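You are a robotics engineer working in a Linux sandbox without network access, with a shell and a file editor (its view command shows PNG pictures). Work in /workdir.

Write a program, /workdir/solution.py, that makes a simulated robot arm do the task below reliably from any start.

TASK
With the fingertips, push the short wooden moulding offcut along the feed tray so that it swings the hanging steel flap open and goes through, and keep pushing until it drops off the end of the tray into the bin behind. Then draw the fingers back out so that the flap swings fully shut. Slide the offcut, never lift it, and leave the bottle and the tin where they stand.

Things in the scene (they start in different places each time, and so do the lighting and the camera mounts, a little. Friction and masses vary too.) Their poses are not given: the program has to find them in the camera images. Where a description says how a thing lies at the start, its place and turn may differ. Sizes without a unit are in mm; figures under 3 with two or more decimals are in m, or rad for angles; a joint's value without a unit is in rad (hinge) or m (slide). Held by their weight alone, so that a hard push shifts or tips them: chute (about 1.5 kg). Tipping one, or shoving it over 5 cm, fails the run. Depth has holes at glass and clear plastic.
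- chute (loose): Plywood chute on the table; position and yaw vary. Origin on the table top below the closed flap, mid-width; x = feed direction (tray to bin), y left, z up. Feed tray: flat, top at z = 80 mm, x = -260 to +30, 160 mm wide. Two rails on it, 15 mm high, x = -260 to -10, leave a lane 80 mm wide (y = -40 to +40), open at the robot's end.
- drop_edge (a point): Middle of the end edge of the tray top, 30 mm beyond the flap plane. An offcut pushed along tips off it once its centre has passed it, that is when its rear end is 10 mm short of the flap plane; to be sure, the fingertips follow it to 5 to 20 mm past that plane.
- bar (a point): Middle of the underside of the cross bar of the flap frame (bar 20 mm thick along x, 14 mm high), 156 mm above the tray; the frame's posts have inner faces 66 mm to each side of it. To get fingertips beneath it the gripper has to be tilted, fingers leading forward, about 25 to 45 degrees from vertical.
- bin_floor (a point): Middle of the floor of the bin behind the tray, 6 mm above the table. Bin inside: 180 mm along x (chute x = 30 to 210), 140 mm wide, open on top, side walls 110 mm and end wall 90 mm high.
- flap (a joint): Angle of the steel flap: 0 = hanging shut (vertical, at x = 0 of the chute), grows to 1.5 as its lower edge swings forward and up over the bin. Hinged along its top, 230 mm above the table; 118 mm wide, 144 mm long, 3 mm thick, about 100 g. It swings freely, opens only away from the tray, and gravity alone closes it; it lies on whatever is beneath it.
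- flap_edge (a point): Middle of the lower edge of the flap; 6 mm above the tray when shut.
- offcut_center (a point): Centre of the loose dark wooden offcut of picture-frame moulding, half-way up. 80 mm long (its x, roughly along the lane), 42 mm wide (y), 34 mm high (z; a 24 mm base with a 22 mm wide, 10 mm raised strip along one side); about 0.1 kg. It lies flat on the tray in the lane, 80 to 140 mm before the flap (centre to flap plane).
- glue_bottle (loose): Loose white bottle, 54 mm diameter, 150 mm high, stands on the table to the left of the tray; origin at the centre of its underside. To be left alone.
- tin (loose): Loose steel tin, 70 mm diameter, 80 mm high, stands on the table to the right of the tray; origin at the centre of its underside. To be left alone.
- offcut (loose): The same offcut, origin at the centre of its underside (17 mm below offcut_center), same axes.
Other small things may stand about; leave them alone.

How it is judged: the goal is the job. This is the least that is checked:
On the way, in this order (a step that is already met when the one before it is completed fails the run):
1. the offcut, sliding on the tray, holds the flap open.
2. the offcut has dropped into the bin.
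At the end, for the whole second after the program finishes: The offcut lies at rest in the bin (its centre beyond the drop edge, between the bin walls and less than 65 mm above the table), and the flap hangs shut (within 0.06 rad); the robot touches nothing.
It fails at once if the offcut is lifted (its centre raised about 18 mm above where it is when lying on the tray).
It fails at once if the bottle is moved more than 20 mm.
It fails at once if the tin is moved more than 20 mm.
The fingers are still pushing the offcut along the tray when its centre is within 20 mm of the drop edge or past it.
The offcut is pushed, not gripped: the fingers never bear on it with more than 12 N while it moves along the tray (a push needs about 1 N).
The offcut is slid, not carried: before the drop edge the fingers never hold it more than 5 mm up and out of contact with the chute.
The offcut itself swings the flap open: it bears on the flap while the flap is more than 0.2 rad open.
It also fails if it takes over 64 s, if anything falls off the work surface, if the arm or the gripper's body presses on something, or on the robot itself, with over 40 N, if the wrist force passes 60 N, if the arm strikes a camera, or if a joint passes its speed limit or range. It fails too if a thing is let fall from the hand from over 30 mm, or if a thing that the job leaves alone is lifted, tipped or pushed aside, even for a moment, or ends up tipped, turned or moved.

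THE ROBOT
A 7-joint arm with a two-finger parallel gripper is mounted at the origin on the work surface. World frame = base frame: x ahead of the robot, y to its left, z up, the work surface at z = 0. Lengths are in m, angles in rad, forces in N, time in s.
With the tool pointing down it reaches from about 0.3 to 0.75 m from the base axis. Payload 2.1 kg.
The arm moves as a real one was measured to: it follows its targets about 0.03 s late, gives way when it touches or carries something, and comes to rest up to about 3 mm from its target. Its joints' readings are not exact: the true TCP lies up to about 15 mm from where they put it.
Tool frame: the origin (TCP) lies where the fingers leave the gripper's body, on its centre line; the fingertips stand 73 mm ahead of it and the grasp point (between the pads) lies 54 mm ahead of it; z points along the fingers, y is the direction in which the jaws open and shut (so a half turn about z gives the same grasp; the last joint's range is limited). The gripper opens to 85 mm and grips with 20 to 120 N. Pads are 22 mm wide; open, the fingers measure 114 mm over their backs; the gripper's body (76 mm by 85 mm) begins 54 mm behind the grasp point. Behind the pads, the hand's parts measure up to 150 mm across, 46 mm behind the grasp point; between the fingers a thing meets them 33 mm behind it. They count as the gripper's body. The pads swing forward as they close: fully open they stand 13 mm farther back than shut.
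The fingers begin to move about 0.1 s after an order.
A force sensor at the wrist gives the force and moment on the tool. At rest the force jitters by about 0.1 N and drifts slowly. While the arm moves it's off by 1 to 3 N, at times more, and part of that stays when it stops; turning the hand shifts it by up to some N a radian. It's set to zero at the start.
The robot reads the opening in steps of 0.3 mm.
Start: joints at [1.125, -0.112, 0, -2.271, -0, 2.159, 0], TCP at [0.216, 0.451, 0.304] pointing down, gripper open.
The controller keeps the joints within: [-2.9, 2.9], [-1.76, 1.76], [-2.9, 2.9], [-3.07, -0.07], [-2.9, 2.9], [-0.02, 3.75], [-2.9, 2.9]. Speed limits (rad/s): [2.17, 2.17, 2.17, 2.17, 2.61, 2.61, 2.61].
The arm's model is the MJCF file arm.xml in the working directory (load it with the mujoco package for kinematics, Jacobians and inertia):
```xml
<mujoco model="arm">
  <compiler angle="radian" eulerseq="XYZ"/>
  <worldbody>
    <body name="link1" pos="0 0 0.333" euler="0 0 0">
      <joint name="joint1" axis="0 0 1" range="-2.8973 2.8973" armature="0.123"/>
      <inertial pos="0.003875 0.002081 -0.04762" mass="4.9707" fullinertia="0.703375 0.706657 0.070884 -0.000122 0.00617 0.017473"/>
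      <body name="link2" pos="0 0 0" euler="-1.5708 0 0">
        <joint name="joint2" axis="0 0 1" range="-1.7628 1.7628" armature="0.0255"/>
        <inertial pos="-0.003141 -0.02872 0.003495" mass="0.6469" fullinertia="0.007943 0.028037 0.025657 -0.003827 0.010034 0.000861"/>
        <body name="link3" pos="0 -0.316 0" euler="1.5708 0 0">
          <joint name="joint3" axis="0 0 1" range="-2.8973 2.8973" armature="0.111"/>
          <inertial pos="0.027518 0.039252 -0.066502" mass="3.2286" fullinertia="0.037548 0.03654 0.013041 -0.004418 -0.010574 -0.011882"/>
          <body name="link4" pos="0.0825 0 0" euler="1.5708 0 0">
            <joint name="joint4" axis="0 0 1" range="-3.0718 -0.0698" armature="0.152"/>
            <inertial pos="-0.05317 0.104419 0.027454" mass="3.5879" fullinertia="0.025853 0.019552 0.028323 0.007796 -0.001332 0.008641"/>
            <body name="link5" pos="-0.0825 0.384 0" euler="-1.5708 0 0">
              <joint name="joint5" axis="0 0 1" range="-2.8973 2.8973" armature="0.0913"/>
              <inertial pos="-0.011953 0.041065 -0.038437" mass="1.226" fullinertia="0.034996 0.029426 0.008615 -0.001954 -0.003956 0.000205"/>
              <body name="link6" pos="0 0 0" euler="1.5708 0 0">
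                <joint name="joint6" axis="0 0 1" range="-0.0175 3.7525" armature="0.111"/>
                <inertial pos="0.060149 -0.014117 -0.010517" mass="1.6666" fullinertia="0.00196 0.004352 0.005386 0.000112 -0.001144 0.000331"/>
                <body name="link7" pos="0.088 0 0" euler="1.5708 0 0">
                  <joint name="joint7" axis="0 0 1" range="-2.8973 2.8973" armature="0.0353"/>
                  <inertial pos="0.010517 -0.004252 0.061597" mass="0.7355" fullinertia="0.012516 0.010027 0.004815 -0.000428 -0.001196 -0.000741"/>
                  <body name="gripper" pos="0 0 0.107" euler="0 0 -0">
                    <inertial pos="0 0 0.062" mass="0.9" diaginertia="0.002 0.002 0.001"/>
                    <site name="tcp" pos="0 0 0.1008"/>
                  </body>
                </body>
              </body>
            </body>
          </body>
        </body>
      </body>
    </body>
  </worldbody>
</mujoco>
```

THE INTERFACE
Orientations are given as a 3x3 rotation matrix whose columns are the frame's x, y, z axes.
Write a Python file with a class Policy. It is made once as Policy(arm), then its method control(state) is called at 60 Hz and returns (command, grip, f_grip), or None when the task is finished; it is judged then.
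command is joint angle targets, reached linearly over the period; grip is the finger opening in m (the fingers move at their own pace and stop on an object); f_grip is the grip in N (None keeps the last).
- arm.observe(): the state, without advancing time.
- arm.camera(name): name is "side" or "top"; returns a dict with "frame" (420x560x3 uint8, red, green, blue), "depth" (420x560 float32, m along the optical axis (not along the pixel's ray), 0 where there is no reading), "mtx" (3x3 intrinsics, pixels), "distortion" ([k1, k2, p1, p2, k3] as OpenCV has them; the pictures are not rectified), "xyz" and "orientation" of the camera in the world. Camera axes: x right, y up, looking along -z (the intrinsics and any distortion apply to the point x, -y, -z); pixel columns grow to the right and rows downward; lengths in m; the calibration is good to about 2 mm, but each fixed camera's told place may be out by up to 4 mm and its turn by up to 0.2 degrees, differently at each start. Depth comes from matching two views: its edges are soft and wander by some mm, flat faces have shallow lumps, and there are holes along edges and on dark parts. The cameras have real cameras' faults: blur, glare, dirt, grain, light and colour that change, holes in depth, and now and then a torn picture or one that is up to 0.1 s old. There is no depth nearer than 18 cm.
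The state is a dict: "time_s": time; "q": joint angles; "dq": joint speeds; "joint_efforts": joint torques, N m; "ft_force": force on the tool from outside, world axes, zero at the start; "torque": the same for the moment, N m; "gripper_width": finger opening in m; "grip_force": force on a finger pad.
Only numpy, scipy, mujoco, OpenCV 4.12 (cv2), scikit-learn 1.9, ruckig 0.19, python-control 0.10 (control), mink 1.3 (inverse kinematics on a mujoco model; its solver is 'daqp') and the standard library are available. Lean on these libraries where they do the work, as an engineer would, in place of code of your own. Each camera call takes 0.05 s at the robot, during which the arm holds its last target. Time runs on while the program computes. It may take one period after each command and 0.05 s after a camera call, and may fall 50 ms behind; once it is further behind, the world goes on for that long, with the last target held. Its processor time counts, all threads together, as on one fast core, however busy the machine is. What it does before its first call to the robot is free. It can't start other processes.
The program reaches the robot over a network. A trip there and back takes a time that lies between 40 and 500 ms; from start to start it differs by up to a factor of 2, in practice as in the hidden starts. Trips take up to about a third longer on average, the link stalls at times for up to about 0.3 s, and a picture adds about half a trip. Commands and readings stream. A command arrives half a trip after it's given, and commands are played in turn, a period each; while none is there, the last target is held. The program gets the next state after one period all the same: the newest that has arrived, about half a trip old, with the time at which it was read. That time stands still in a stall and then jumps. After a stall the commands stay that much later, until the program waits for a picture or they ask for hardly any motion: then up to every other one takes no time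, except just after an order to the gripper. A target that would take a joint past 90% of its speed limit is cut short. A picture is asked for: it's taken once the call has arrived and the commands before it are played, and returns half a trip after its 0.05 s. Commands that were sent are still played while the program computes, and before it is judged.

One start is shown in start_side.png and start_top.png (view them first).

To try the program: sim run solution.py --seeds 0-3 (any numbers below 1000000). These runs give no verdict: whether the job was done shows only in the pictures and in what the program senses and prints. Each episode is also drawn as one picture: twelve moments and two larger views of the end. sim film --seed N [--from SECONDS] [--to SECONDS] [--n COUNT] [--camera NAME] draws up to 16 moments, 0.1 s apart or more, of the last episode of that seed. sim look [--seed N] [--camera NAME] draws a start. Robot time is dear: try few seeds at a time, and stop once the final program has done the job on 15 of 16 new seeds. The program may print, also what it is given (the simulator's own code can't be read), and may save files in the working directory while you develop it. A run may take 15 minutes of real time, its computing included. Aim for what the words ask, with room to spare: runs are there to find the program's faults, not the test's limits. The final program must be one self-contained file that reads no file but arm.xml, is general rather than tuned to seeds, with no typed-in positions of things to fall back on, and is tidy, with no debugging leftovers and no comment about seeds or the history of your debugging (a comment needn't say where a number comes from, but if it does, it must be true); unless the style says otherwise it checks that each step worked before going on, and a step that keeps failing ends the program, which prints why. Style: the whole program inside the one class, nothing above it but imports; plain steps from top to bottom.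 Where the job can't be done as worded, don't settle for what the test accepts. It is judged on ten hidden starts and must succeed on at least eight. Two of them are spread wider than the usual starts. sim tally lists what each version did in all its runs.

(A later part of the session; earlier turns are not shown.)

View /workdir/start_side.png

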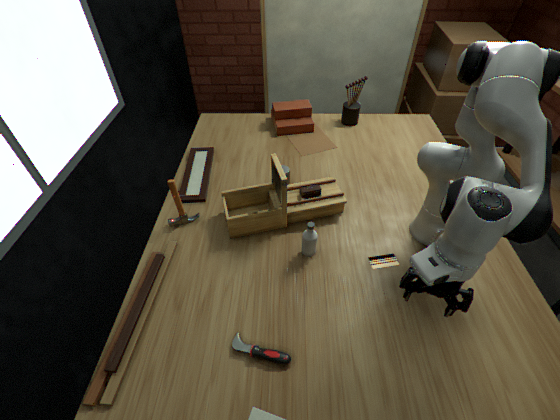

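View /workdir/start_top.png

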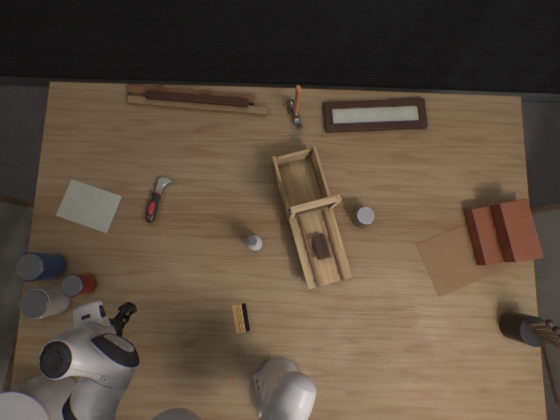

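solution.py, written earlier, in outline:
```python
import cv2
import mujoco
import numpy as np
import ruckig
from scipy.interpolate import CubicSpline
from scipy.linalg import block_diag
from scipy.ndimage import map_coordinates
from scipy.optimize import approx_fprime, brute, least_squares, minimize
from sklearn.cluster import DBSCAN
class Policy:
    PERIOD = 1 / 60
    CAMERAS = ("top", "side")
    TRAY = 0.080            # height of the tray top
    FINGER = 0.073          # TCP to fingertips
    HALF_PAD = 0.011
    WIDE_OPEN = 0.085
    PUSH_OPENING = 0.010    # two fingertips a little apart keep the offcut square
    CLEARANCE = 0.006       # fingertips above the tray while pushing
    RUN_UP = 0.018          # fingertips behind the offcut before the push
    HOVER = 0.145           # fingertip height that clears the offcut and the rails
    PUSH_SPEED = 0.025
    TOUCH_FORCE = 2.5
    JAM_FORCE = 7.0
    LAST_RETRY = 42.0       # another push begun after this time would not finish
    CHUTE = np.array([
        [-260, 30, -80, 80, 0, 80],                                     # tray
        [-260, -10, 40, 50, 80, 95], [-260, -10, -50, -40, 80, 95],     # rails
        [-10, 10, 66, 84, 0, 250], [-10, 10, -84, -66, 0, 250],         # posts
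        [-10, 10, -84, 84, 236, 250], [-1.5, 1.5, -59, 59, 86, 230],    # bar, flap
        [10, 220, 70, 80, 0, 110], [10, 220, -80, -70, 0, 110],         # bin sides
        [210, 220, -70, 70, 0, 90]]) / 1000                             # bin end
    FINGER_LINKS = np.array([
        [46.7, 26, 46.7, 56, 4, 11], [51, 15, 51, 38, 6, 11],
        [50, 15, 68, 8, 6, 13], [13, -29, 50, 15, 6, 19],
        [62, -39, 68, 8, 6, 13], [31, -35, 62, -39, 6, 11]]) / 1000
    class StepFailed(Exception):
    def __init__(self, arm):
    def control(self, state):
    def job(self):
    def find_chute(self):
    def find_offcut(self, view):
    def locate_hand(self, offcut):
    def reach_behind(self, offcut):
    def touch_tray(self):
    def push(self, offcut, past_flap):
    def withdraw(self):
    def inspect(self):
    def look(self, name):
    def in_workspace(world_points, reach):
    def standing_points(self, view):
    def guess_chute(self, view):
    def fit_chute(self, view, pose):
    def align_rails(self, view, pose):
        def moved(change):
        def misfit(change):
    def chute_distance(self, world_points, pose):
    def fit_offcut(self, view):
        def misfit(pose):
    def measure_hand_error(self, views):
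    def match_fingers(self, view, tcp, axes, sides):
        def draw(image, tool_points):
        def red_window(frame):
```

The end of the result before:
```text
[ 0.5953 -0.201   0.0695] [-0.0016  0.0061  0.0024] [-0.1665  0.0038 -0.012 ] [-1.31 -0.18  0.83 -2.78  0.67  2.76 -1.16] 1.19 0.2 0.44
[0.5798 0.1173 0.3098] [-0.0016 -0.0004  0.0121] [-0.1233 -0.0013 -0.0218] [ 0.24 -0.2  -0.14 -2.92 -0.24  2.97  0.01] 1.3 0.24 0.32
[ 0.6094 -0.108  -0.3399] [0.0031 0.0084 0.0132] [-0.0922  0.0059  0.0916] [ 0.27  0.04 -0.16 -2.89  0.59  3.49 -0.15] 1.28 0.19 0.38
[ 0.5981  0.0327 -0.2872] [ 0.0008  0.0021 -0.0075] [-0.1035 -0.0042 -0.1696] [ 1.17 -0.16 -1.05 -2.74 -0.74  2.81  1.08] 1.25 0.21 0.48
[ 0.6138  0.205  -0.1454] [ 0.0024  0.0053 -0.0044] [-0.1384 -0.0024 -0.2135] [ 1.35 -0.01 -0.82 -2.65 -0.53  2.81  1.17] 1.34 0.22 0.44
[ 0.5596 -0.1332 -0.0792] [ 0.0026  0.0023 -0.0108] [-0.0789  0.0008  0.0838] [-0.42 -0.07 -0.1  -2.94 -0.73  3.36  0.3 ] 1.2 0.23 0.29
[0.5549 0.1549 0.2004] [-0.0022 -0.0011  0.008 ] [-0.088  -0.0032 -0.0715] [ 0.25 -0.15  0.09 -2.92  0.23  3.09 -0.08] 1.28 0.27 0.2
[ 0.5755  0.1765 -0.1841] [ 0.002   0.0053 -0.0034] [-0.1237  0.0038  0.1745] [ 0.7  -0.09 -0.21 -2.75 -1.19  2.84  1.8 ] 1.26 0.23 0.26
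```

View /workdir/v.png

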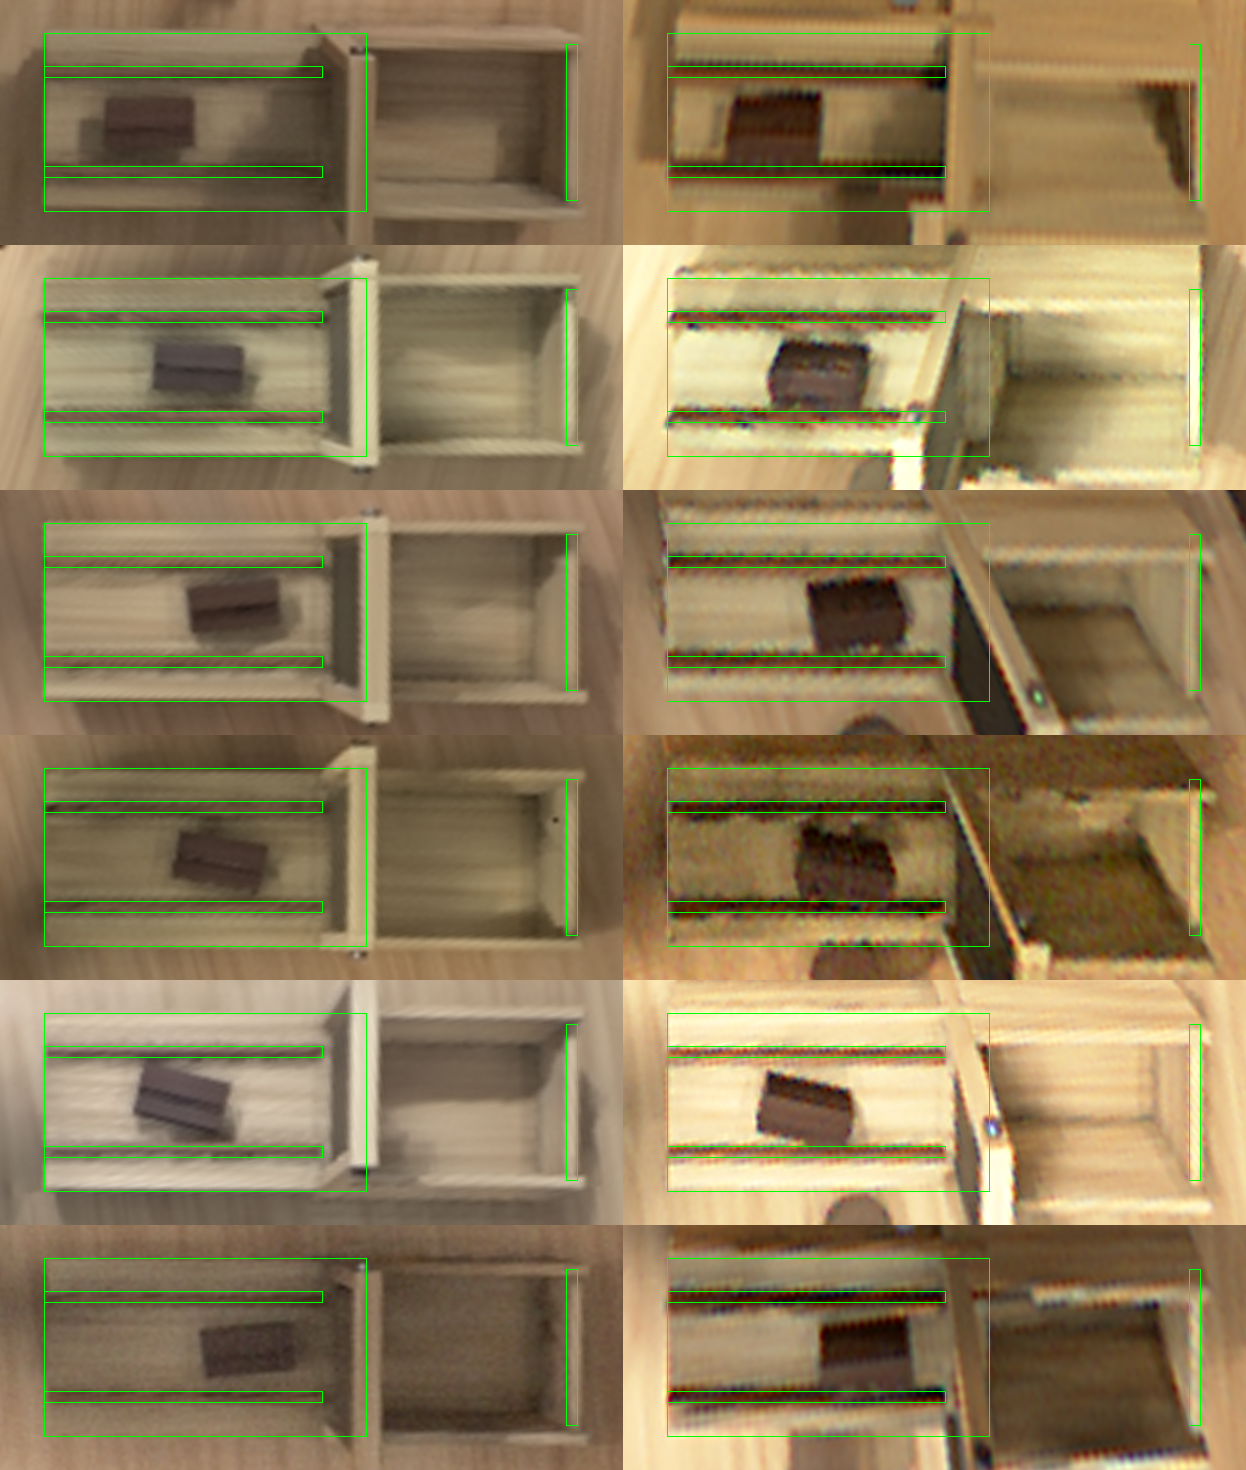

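```bash
cd /workdir; cat > hook.txt <<'E'


import pickle
Base = Policy
class Policy(Base):
    def __init__(s, arm):
        Base.__init__(s, arm); s.log=[]; s.views=[]; s.phase=''
        for n in ('locate_hand','reach_behind','touch_tray','push','withdraw','inspect'):
            def wrap(f,n=n):
                def g(*a):
                    s.phase=n; r=yield from f(*a)
                    if n in('locate_hand','touch_tray','push'): print(n,'t=%.1f'%s.state['time_s'],'err',(s.hand_error*1000).round(1),'toe',(s.toe(s.state['q'])*1000).round(1), *([s.chute['top'].round(3),a[0].round(3)] if n=='locate_hand' else []))
                    return r
                return g
            setattr(s,n,wrap(getattr(s,n)))
    def look(s,n):
        v=Base.look(s,n); s.views.append((s.phase,s.state,dict(v,frame=v['frame'].astype(np.uint8),points=v['points'].astype(np.float32)))); return v
    def match_fingers(s,*a):
        r=Base.match_fingers(s,*a); print(' match',a[0]['name'],r[0],round(r[1],2)); return r
    def control(s,st):
        r=Base.control(s,st)
        if r is None:
            k='%04d_%04d'%(s.chute['top'][0]*1e4,s.chute['top'][1]*1e4+5000); print('log',k)
            pickle.dump((s.chute,s.views,s.log),open('data/r%s.pkl'%k,'wb'))
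        else: s.log.append((s.phase,st,r[0],s.toe(r[0]),s.toe(st['q'])))
        return r
E
cat solution.py hook.txt > dev.py; sim run dev.py --seeds 0-3
```

```text
seed 0: ran (61.65 s, 1.26 s of it while the program computed)
  peaks (forces smoothed over 0.04 s; joint_speed as a share of its limit): {'wrist_N': 9.29, 'joint_speed': 0.44}
  printed:
     match top [ 1.25 -0.75] 0.82
     match side [-1.  -2.5] 0.91
    locate_hand t=6.1 err [ 3.2 -1.2  9.2] toe [-125.3 -111.2  236. ] [ 0.609 -0.108 -0.34 ] [-0.092  0.006  0.092]
    touch_tray t=18.8 err [ 3.2 -1.2  8.7] toe [-152.1    4.4   85.4]
    push t=26.3 err [ 3.2 -1.2  8.7] toe [ 9.8  2.1 86.1]
    After the push, the offcut is not seen in the bin.
    touch_tray t=41.8 err [ 3.2 -1.2  6.6] toe [-248.2    8.    86. ]
    push t=53.4 err [ 3.2 -1.2  6.6] toe [16.8  3.7 86.2]
    After the push, the offcut is not seen in the bin.
    Stopped: the offcut is not seen in the bin.
    log 6094_3919
seed 1: ran (34.38 s, 0.97 s of it while the program computed)
  peaks (forces smoothed over 0.04 s; joint_speed as a share of its limit): {'wrist_N': 6.36, 'joint_speed': 0.36}
  printed:
     match top [2.   9.25] 0.76
     match side [-1.75 -2.5 ] 0.85
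     match top [-1.  -0.5] 0.72
     match side [-1.5  -2.75] 0.86
    locate_hand t=8.8 err [ 3.5  1.7 12.3] toe [-166.2  -78.6  286.5] [0.58  0.117 0.309] [-0.124 -0.001 -0.021]
    touch_tray t=19.8 err [3.5 1.7 6.8] toe [-182.1   -1.2   86. ]
    push t=28.4 err [3.5 1.7 6.8] toe [10.1 -0.4 86.2]
    Done: the offcut is in the bin and the flap hangs free.
    log 5802_6173
seed 2: ran (58.54 s, 1.23 s of it while the program computed)
  peaks (forces smoothed over 0.04 s; joint_speed as a share of its limit): {'wrist_N': 8.73, 'joint_speed': 0.44}
  printed:
     match top [ 1.75 -1.75] 0.73
     match side [-0.5 -3. ] 0.88
    locate_hand t=5.9 err [ 4.1 -1.  12.3] toe [-125.6 -112.7  237.4] [ 0.61  -0.155 -0.291] [-0.106  0.004 -0.186]
    touch_tray t=16.6 err [ 4.1 -1.   8.5] toe [-166.6    7.9   85.5]
    push t=24.6 err [ 4.1 -1.   8.5] toe [10.   3.9 86.1]
    After the push, the offcut is not seen in the bin.
    touch_tray t=39.7 err [ 4.1 -1.   6.6] toe [-242.3   17.    85.9]
    push t=51.0 err [ 4.1 -1.   6.6] toe [17.   7.1 86.2]
    After the push, the offcut is not seen in the bin.
    Stopped: the offcut is not seen in the bin.
    log 6096_3453
seed 3: ran (35.06 s, 0.99 s of it while the program computed)
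  peaks (forces smoothed over 0.04 s; joint_speed as a share of its limit): {'wrist_N': 9.09, 'joint_speed': 0.43}
  printed:
     match top [ 5.25 -1.25] 0.8
     match side [-2.  -3.5] 0.85
    locate_hand t=6.9 err [  4.1 -14.2   6.9] toe [-126.  -124.7  231.1] [ 0.595 -0.201  0.07 ] [-0.167  0.004 -0.018]
    touch_tray t=18.7 err [  4.1 -14.2   6.6] toe [-225.2    3.7   85.7]
    push t=29.0 err [  4.1 -14.2   6.6] toe [ 9.8  1.8 86.3]
    Done: the offcut is in the bin and the flap hangs free.
    log 5952_2990
seed 0 drawn, picture: /workdir/pics/film_13_0.png
seed 1 drawn, picture: /workdir/pics/film_13_1.png
seed 2 drawn, picture: /workdir/pics/film_13_2.png
seed 3 drawn, picture: /workdir/pics/film_13_3.png
4 run
```

```bash
cd /workdir; cat > t4.py <<'E'
import pickle,glob,sys,numpy as np,cv2
from solution import Policy
rows=[]
def crop(P,v,pt,h=45,s=4):
    u,w=P.project(v,[pt])[0].astype(int)-h
    return cv2.resize(v['frame'][w:w+2*h,u:u+2*h,::-1],(360,360),interpolation=2)
for f in sys.argv[1:]:
    ch,views,log=pickle.load(open(f,'rb')); P=Policy(None); P.chute=ch
    hv=[v for p,s,v in views if p=='locate_hand']; iv=[v for p,s,v in views if p=='inspect']
    r=[crop(P,hv[0],[-.12,-.1,.24]),crop(P,hv[1],[-.12,-.1,.24]),crop(P,iv[0],[0,0,.08],75)]
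    for v in (views[0][2],iv[0]):
        L=P.to_chute(v['points'],ch['top']); L=L[(abs(L[:,1])<.055)&(L[:,0]>-.05)&(L[:,0]<.24)&(L[:,2]<.27)&(L[:,2]>-.02)]
        im=np.zeros((360,360,3),np.uint8); 
        for g in np.arange(0,.26,.05): im[int((.275-g)*1200)]=70; im[:,min(359,int((g+.05)*1200))]=70
        im[((.275-L[:,2])*1200).astype(int),((L[:,0]+.05)*1200).astype(int)]=255; r.append(im)
    rows.append(np.hstack(r))
    pl=[l for l in log if l[0] in('push','withdraw') and l[1]['time_s']<33]
    if f==sys.argv[1]:
        for l in pl[::25]: print(l[0],'%.1f'%l[1]['time_s'],(l[4]*1000).round(1),(P.turn(ch['top'][2]).T@(l[1]['ft_force']-pl[0][1]['ft_force'])).round(1))
        ph=''
        for l in log:
            if l[0]!=ph: ph=l[0]; print(ph,l[1]['time_s'],l[2].round(2))
cv2.imwrite('v.png',np.vstack(rows))
E
python t4.py data/r6094_3919.pkl data/r5802_6173.pkl data/r6096_3453.pkl data/r5952_2990.pkl; sim film --seed 0 --from 22 --to 31 --n 12
```

View /workdir/v.png

```text
push 18.8 [-152.1    4.4   85.4] [0. 0. 0.]
push 19.3 [-152.     4.4   85.5] [-0.  -0.1 -0.1]
push 19.7 [-143.7    4.7   86.3] [-0.3  0.2 -0.3]
push 20.1 [-133.6    4.6   86.5] [-0.3 -0.2  0.3]
push 20.5 [-123.     4.5   86.4] [-0.5 -0.3  0.2]
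push 20.9 [-112.8    4.2   86.3] [-0.7 -0.3 -0.2]
push 21.3 [-103.     4.    86.3] [-0.5 -0.1  0. ]
push 21.7 [-92.6   3.8  86.2] [-0.4  0.1 -0.2]
push 22.1 [-82.5   3.5  86.1] [-0.4  0.  -0.6]
push 22.6 [-76.    3.6  86.1] [-1.1 -0.1  0. ]
push 23.0 [-65.5   3.3  85.9] [-1.1 -0.1 -0.3]
push 23.4 [-54.7   2.9  85.7] [-0.6  0.1 -0.2]
push 23.8 [-45.1   2.6  85.7] [-0.3  0.2 -0.5]
push 24.1 [-38.8   2.3  85.7] [-0.8  0.1 -0.8]
push 24.7 [-24.    2.1  85.9] [-1.2  0.2  0.1]
push 25.1 [-13.3   2.   86.4] [-1.   0.   0.2]
push 25.5 [-2.8  2.1 86.7] [-0.7 -0.3  0.7]
push 25.8 [ 4.1  2.  86.3] [-0.2  0.2  0.2]
withdraw 26.3 [ 9.8  2.1 86.1] [-0.1 -0.1  0.2]
withdraw 26.8 [ 9.4  2.1 85.8] [ 0.2 -0.3  0. ]
withdraw 27.1 [ 1.   1.8 86.4] [ 0.  -0.1 -0.1]
withdraw 27.6 [-6.8  1.8 87.1] [-0.2  0.1  0.4]
withdraw 28.1 [-17.6   1.5  88.1] [ 0.1 -0.1  0.4]
withdraw 28.4 [-21.4   1.6  89.1] [ 0.3 -0.3  0.2]
withdraw 28.9 [-55.8   1.9 100.3] [ 1.3 -0.  -1.3]
withdraw 29.3 [-103.     1.9  119.6] [-0.5 -0.7  0.4]
withdraw 29.7 [-151.1    1.6  136.8] [-0.5  0.1 -0.5]
withdraw 30.1 [-170.8    2.   144.6] [-0.1 -0.1 -0.1]
locate_hand 0.0 [ 1.12 -0.11  0.   -2.27 -0.    2.16  0.  ]
reach_behind 6.125 [-0.11 -0.39 -0.06 -2.93  0.69  3.31  1.03]
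touch_tray 14.0917 [ 0.26  0.04 -0.14 -2.89  0.61  3.5  -0.15]
push 18.8333 [ 0.27  0.06 -0.14 -2.88  0.63  3.49 -0.17]
withdraw 26.2667 [ 0.15  0.38 -0.18 -2.44  0.5   3.44 -0.18]
inspect 30.4333 [ 0.03 -0.28 -0.03 -2.95  0.5   3.15 -0.14]
reach_behind 33.2333 [ 0.03 -0.28 -0.03 -2.95  0.5   3.15 -0.14]
touch_tray 37.425 [ 0.37 -0.28 -0.48 -2.92 -0.39  2.76  0.59]
push 41.8417 [ 0.34 -0.26 -0.44 -2.92 -0.41  2.77  0.62]
withdraw 53.4 [ 0.4   0.42 -0.59 -2.44 -0.24  3.43  0.52]
inspect 57.3667 [ 0.38 -0.28 -0.53 -2.76 -0.35  2.71  0.5 ]
picture: /workdir/pics/part_0_0.png
```

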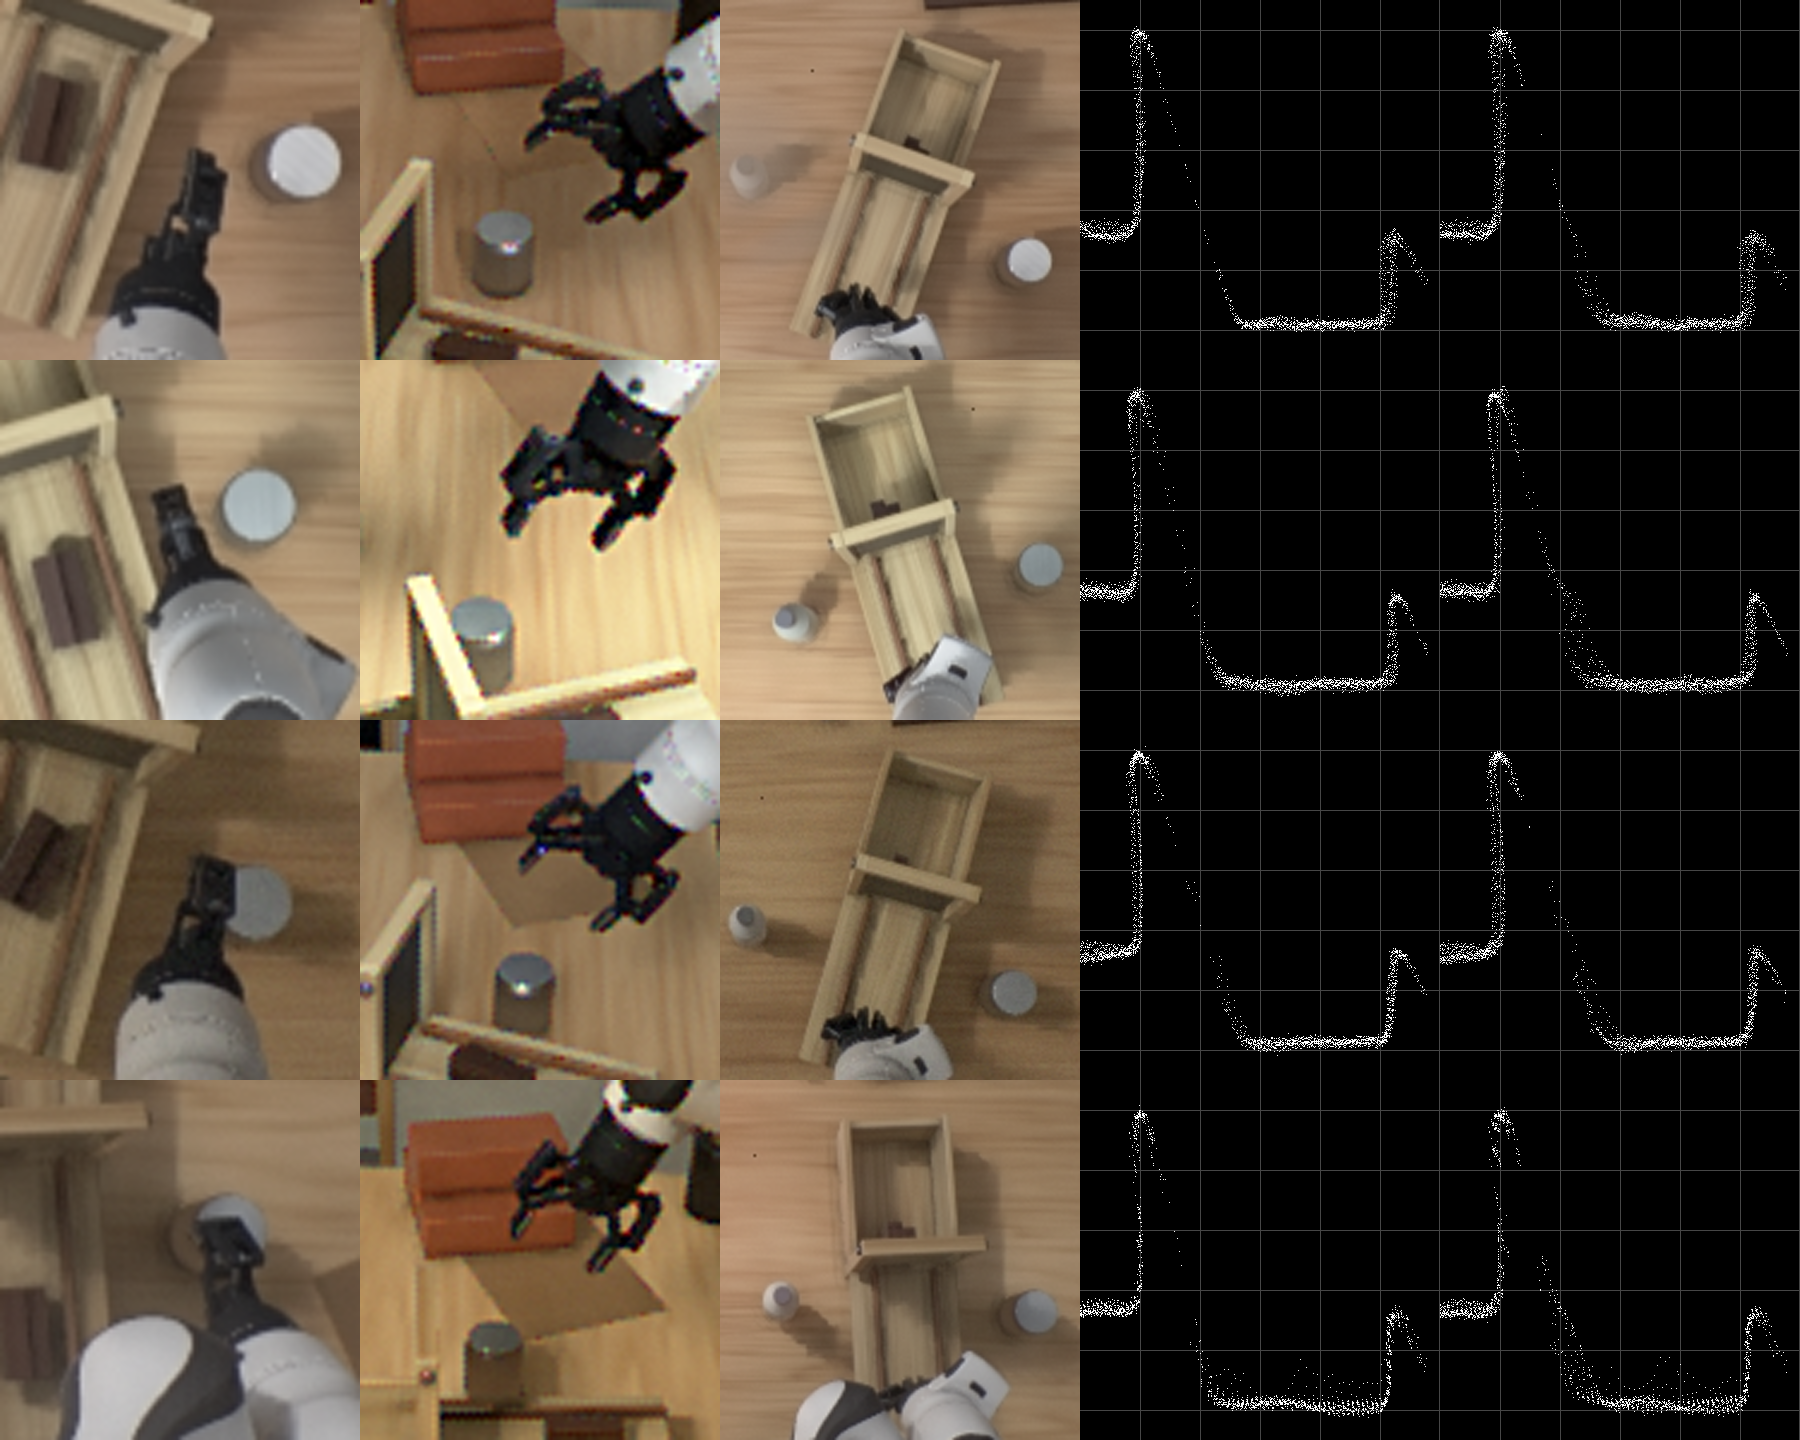

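View /workdir/pics/part_0_0.png

```bash
cd /workdir; python - <<'E'
import cv2,numpy as np
ims=[cv2.resize(cv2.imread(f'pics/film_13_{i}.png')[850:1050,790:1060],None,fx=3,fy=3,interpolation=2) for i in range(4)]
cv2.imwrite('v.png',np.vstack([np.hstack(ims[:2]),np.hstack(ims[2:])]))
import pickle,glob
for f in glob.glob('data/r*.pkl'):
    ch,views,log=pickle.load(open(f,'rb')); print(f)
    for l in [l for l in log if l[0] in('locate_hand','reach_behind') and l[1]['time_s']<20][::50]: print(l[0],l[1]['time_s'],l[2].round(2),l[3].round(3))
E
```

View /workdir/v.png

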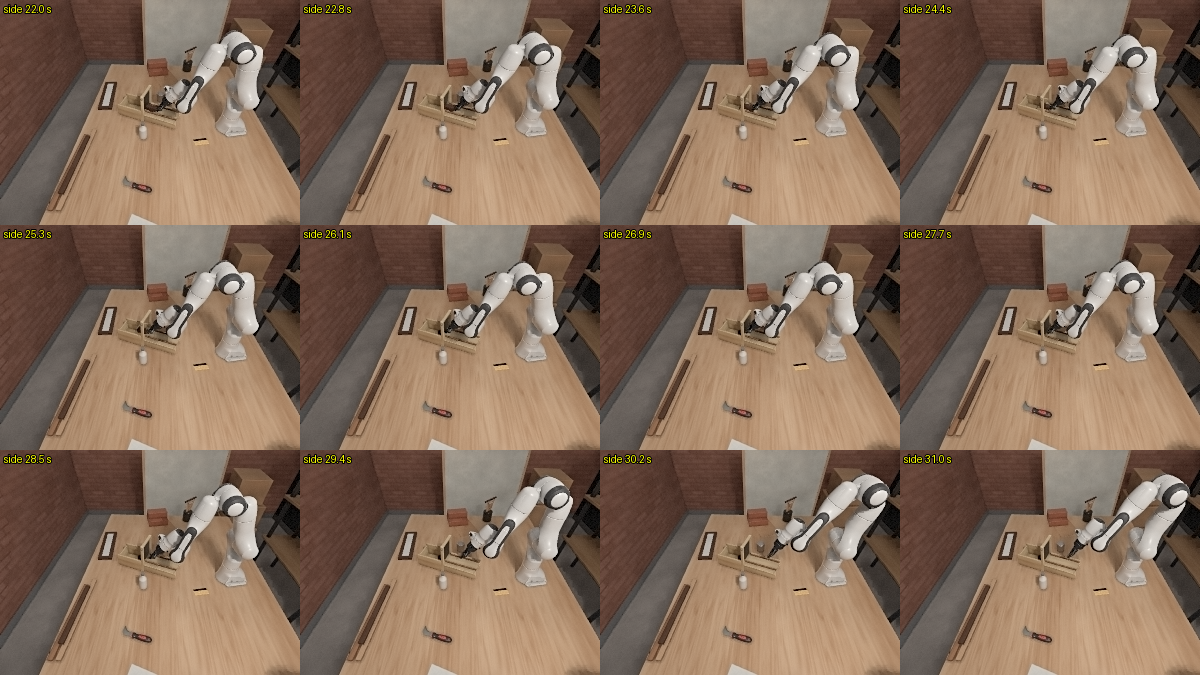

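```text
data/r5952_2990.pkl
locate_hand 0.0 [ 1.12 -0.11  0.   -2.27 -0.    2.16  0.  ] [-0.328  0.686  0.23 ]
locate_hand 2.975 [ 0.69 -0.16  0.11 -2.29  0.13  2.2   0.06] [-0.201  0.601  0.25 ]
locate_hand 3.8167 [-0.06 -0.23  0.28 -2.31  0.35  2.28  0.17] [-0.052  0.367  0.286]
locate_hand 4.6167 [-0.81 -0.3   0.46 -2.33  0.58  2.35  0.28] [-0.046  0.067  0.319]
locate_hand 5.4917 [-1.28 -0.35  0.58 -2.34  0.72  2.4   0.34] [-0.13  -0.111  0.334]
locate_hand 6.3167 [-1.26 -0.12  0.59 -2.38  0.7   2.53  0.31] [-0.13  -0.111  0.228]
reach_behind 8.8833 [-1.26 -0.13  0.6  -2.39  0.7   2.52  0.27] [-0.128 -0.121  0.233]
reach_behind 9.7167 [-1.27 -0.38  0.64 -2.53  0.69  2.37 -0.38] [-0.163 -0.057  0.24 ]
reach_behind 10.5417 [-1.27 -0.64  0.68 -2.68  0.69  2.22 -1.07] [-0.218 -0.001  0.233]
reach_behind 11.3833 [-1.27 -0.67  0.69 -2.69  0.69  2.21 -1.14] [-0.225  0.004  0.232]
reach_behind 12.2083 [-1.26 -0.51  0.74 -2.74  0.68  2.38 -1.12] [-0.225  0.004  0.176]
reach_behind 13.0333 [-1.28 -0.28  0.82 -2.78  0.64  2.65 -1.1 ] [-0.225  0.004  0.109]
data/r5802_6173.pkl
locate_hand 0.0 [ 1.12 -0.11 -0.   -2.27 -0.    2.16  0.  ] [-0.239  0.436  0.23 ]
locate_hand 3.0417 [ 0.83 -0.31 -0.13 -2.43 -0.04  2.36  0.44] [-0.113  0.255  0.269]
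locate_hand 3.8667 [ 0.34 -0.62 -0.33 -2.69 -0.12  2.68  1.15] [-0.111 -0.069  0.327]
locate_hand 4.7 [ 0.27 -0.59 -0.37 -2.72 -0.12  2.72  1.26] [-0.127 -0.111  0.305]
locate_hand 5.5417 [ 0.29 -0.38 -0.38 -2.7  -0.09  2.72  1.25] [-0.13  -0.111  0.224]
locate_hand 8.0583 [ 0.26 -0.6  -0.33 -2.76 -0.12  2.59  1.29] [-0.161 -0.087  0.265]
reach_behind 10.6083 [ 0.25 -0.66 -0.31 -2.78 -0.13  2.55  1.31] [-0.167 -0.079  0.286]
reach_behind 11.45 [ 0.25 -0.71 -0.26 -2.81 -0.11  2.52  0.79] [-0.169 -0.051  0.287]
reach_behind 12.2833 [ 0.26 -0.8  -0.19 -2.86 -0.09  2.49  0.05] [-0.178 -0.011  0.287]
reach_behind 13.1167 [ 0.26 -0.82 -0.17 -2.87 -0.09  2.48 -0.13] [-0.182 -0.001  0.286]
reach_behind 13.95 [ 0.26 -0.72 -0.16 -2.9  -0.09  2.55 -0.13] [-0.182 -0.001  0.247]
reach_behind 14.7833 [ 0.25 -0.5  -0.14 -2.92 -0.12  2.69 -0.1 ] [-0.182 -0.001  0.18 ]
reach_behind 15.6083 [ 0.21 -0.26 -0.1  -2.92 -0.18  2.89 -0.03] [-0.182 -0.001  0.113]
reach_behind 16.45 [ 0.19 -0.18 -0.08 -2.93 -0.21  2.98 -0.  ] [-0.182 -0.001  0.092]
data/r6094_3919.pkl
locate_hand 0.0 [ 1.12 -0.11  0.   -2.27 -0.    2.16  0.  ] [-0.557  0.406  0.23 ]
locate_hand 3.45 [ 0.7  -0.3  -0.02 -2.52  0.24  2.6   0.37] [-0.341  0.362  0.26 ]
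locate_hand 4.2833 [ 0.02 -0.59 -0.05 -2.92  0.62  3.31  0.96] [-0.115 -0.033  0.332]
locate_hand 5.1333 [-0.09 -0.55 -0.06 -2.96  0.68  3.38  1.04] [-0.123 -0.11   0.299]
locate_hand 5.9583 [-0.11 -0.39 -0.06 -2.93  0.69  3.31  1.03] [-0.128 -0.111  0.227]
reach_behind 9.1083 [-0.04 -0.38 -0.04 -2.93  0.77  3.37  0.74] [-0.124 -0.089  0.237]
reach_behind 9.9333 [ 0.14 -0.36 -0.   -2.94  0.97  3.5  -0.01] [-0.134 -0.033  0.236]
reach_behind 10.7667 [ 0.28 -0.35  0.03 -2.95  1.12  3.6  -0.57] [-0.151  0.004  0.236]
reach_behind 11.55 [ 0.28 -0.34  0.03 -2.95  1.12  3.6  -0.57] [-0.152  0.004  0.233]
reach_behind 12.4083 [ 0.28 -0.17 -0.03 -2.94  0.95  3.56 -0.42] [-0.152  0.004  0.168]
reach_behind 13.25 [ 0.27  0.02 -0.12 -2.9   0.65  3.51 -0.19] [-0.152  0.004  0.102]
data/r6096_3453.pkl
locate_hand 0.0 [ 1.12 -0.11  0.   -2.27 -0.    2.16  0.  ] [-0.55   0.477  0.23 ]
locate_hand 3.0 [ 0.69 -0.27 -0.06 -2.46  0.03  2.46  0.41] [-0.31   0.391  0.254]
locate_hand 3.8333 [-0.06 -0.53 -0.16 -2.78  0.07  2.97  1.11] [-0.112  0.01   0.317]
locate_hand 4.6667 [-0.27 -0.58 -0.19 -2.86  0.09  3.1   1.31] [-0.126 -0.111  0.328]
locate_hand 5.5 [-0.26 -0.35 -0.19 -2.79  0.09  3.01  1.31] [-0.129 -0.111  0.226]
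reach_behind 8.0917 [-0.26 -0.37 -0.17 -2.8   0.09  2.99  1.22] [-0.127 -0.102  0.238]
reach_behind 8.9167 [-0.26 -0.47 -0.03 -2.84  0.06  2.87  0.51] [-0.146 -0.031  0.239]
reach_behind 9.7667 [-0.25 -0.54  0.05 -2.87  0.04  2.79  0.06] [-0.167  0.008  0.238]
reach_behind 10.6 [-0.25 -0.5   0.05 -2.87  0.04  2.81  0.06] [-0.167  0.008  0.226]
reach_behind 11.4333 [-0.21 -0.3   0.02 -2.9   0.08  3.03  0.02] [-0.167  0.008  0.16 ]
reach_behind 12.2667 [-0.14 -0.04 -0.03 -2.91  0.16  3.31 -0.03] [-0.167  0.008  0.095]
```

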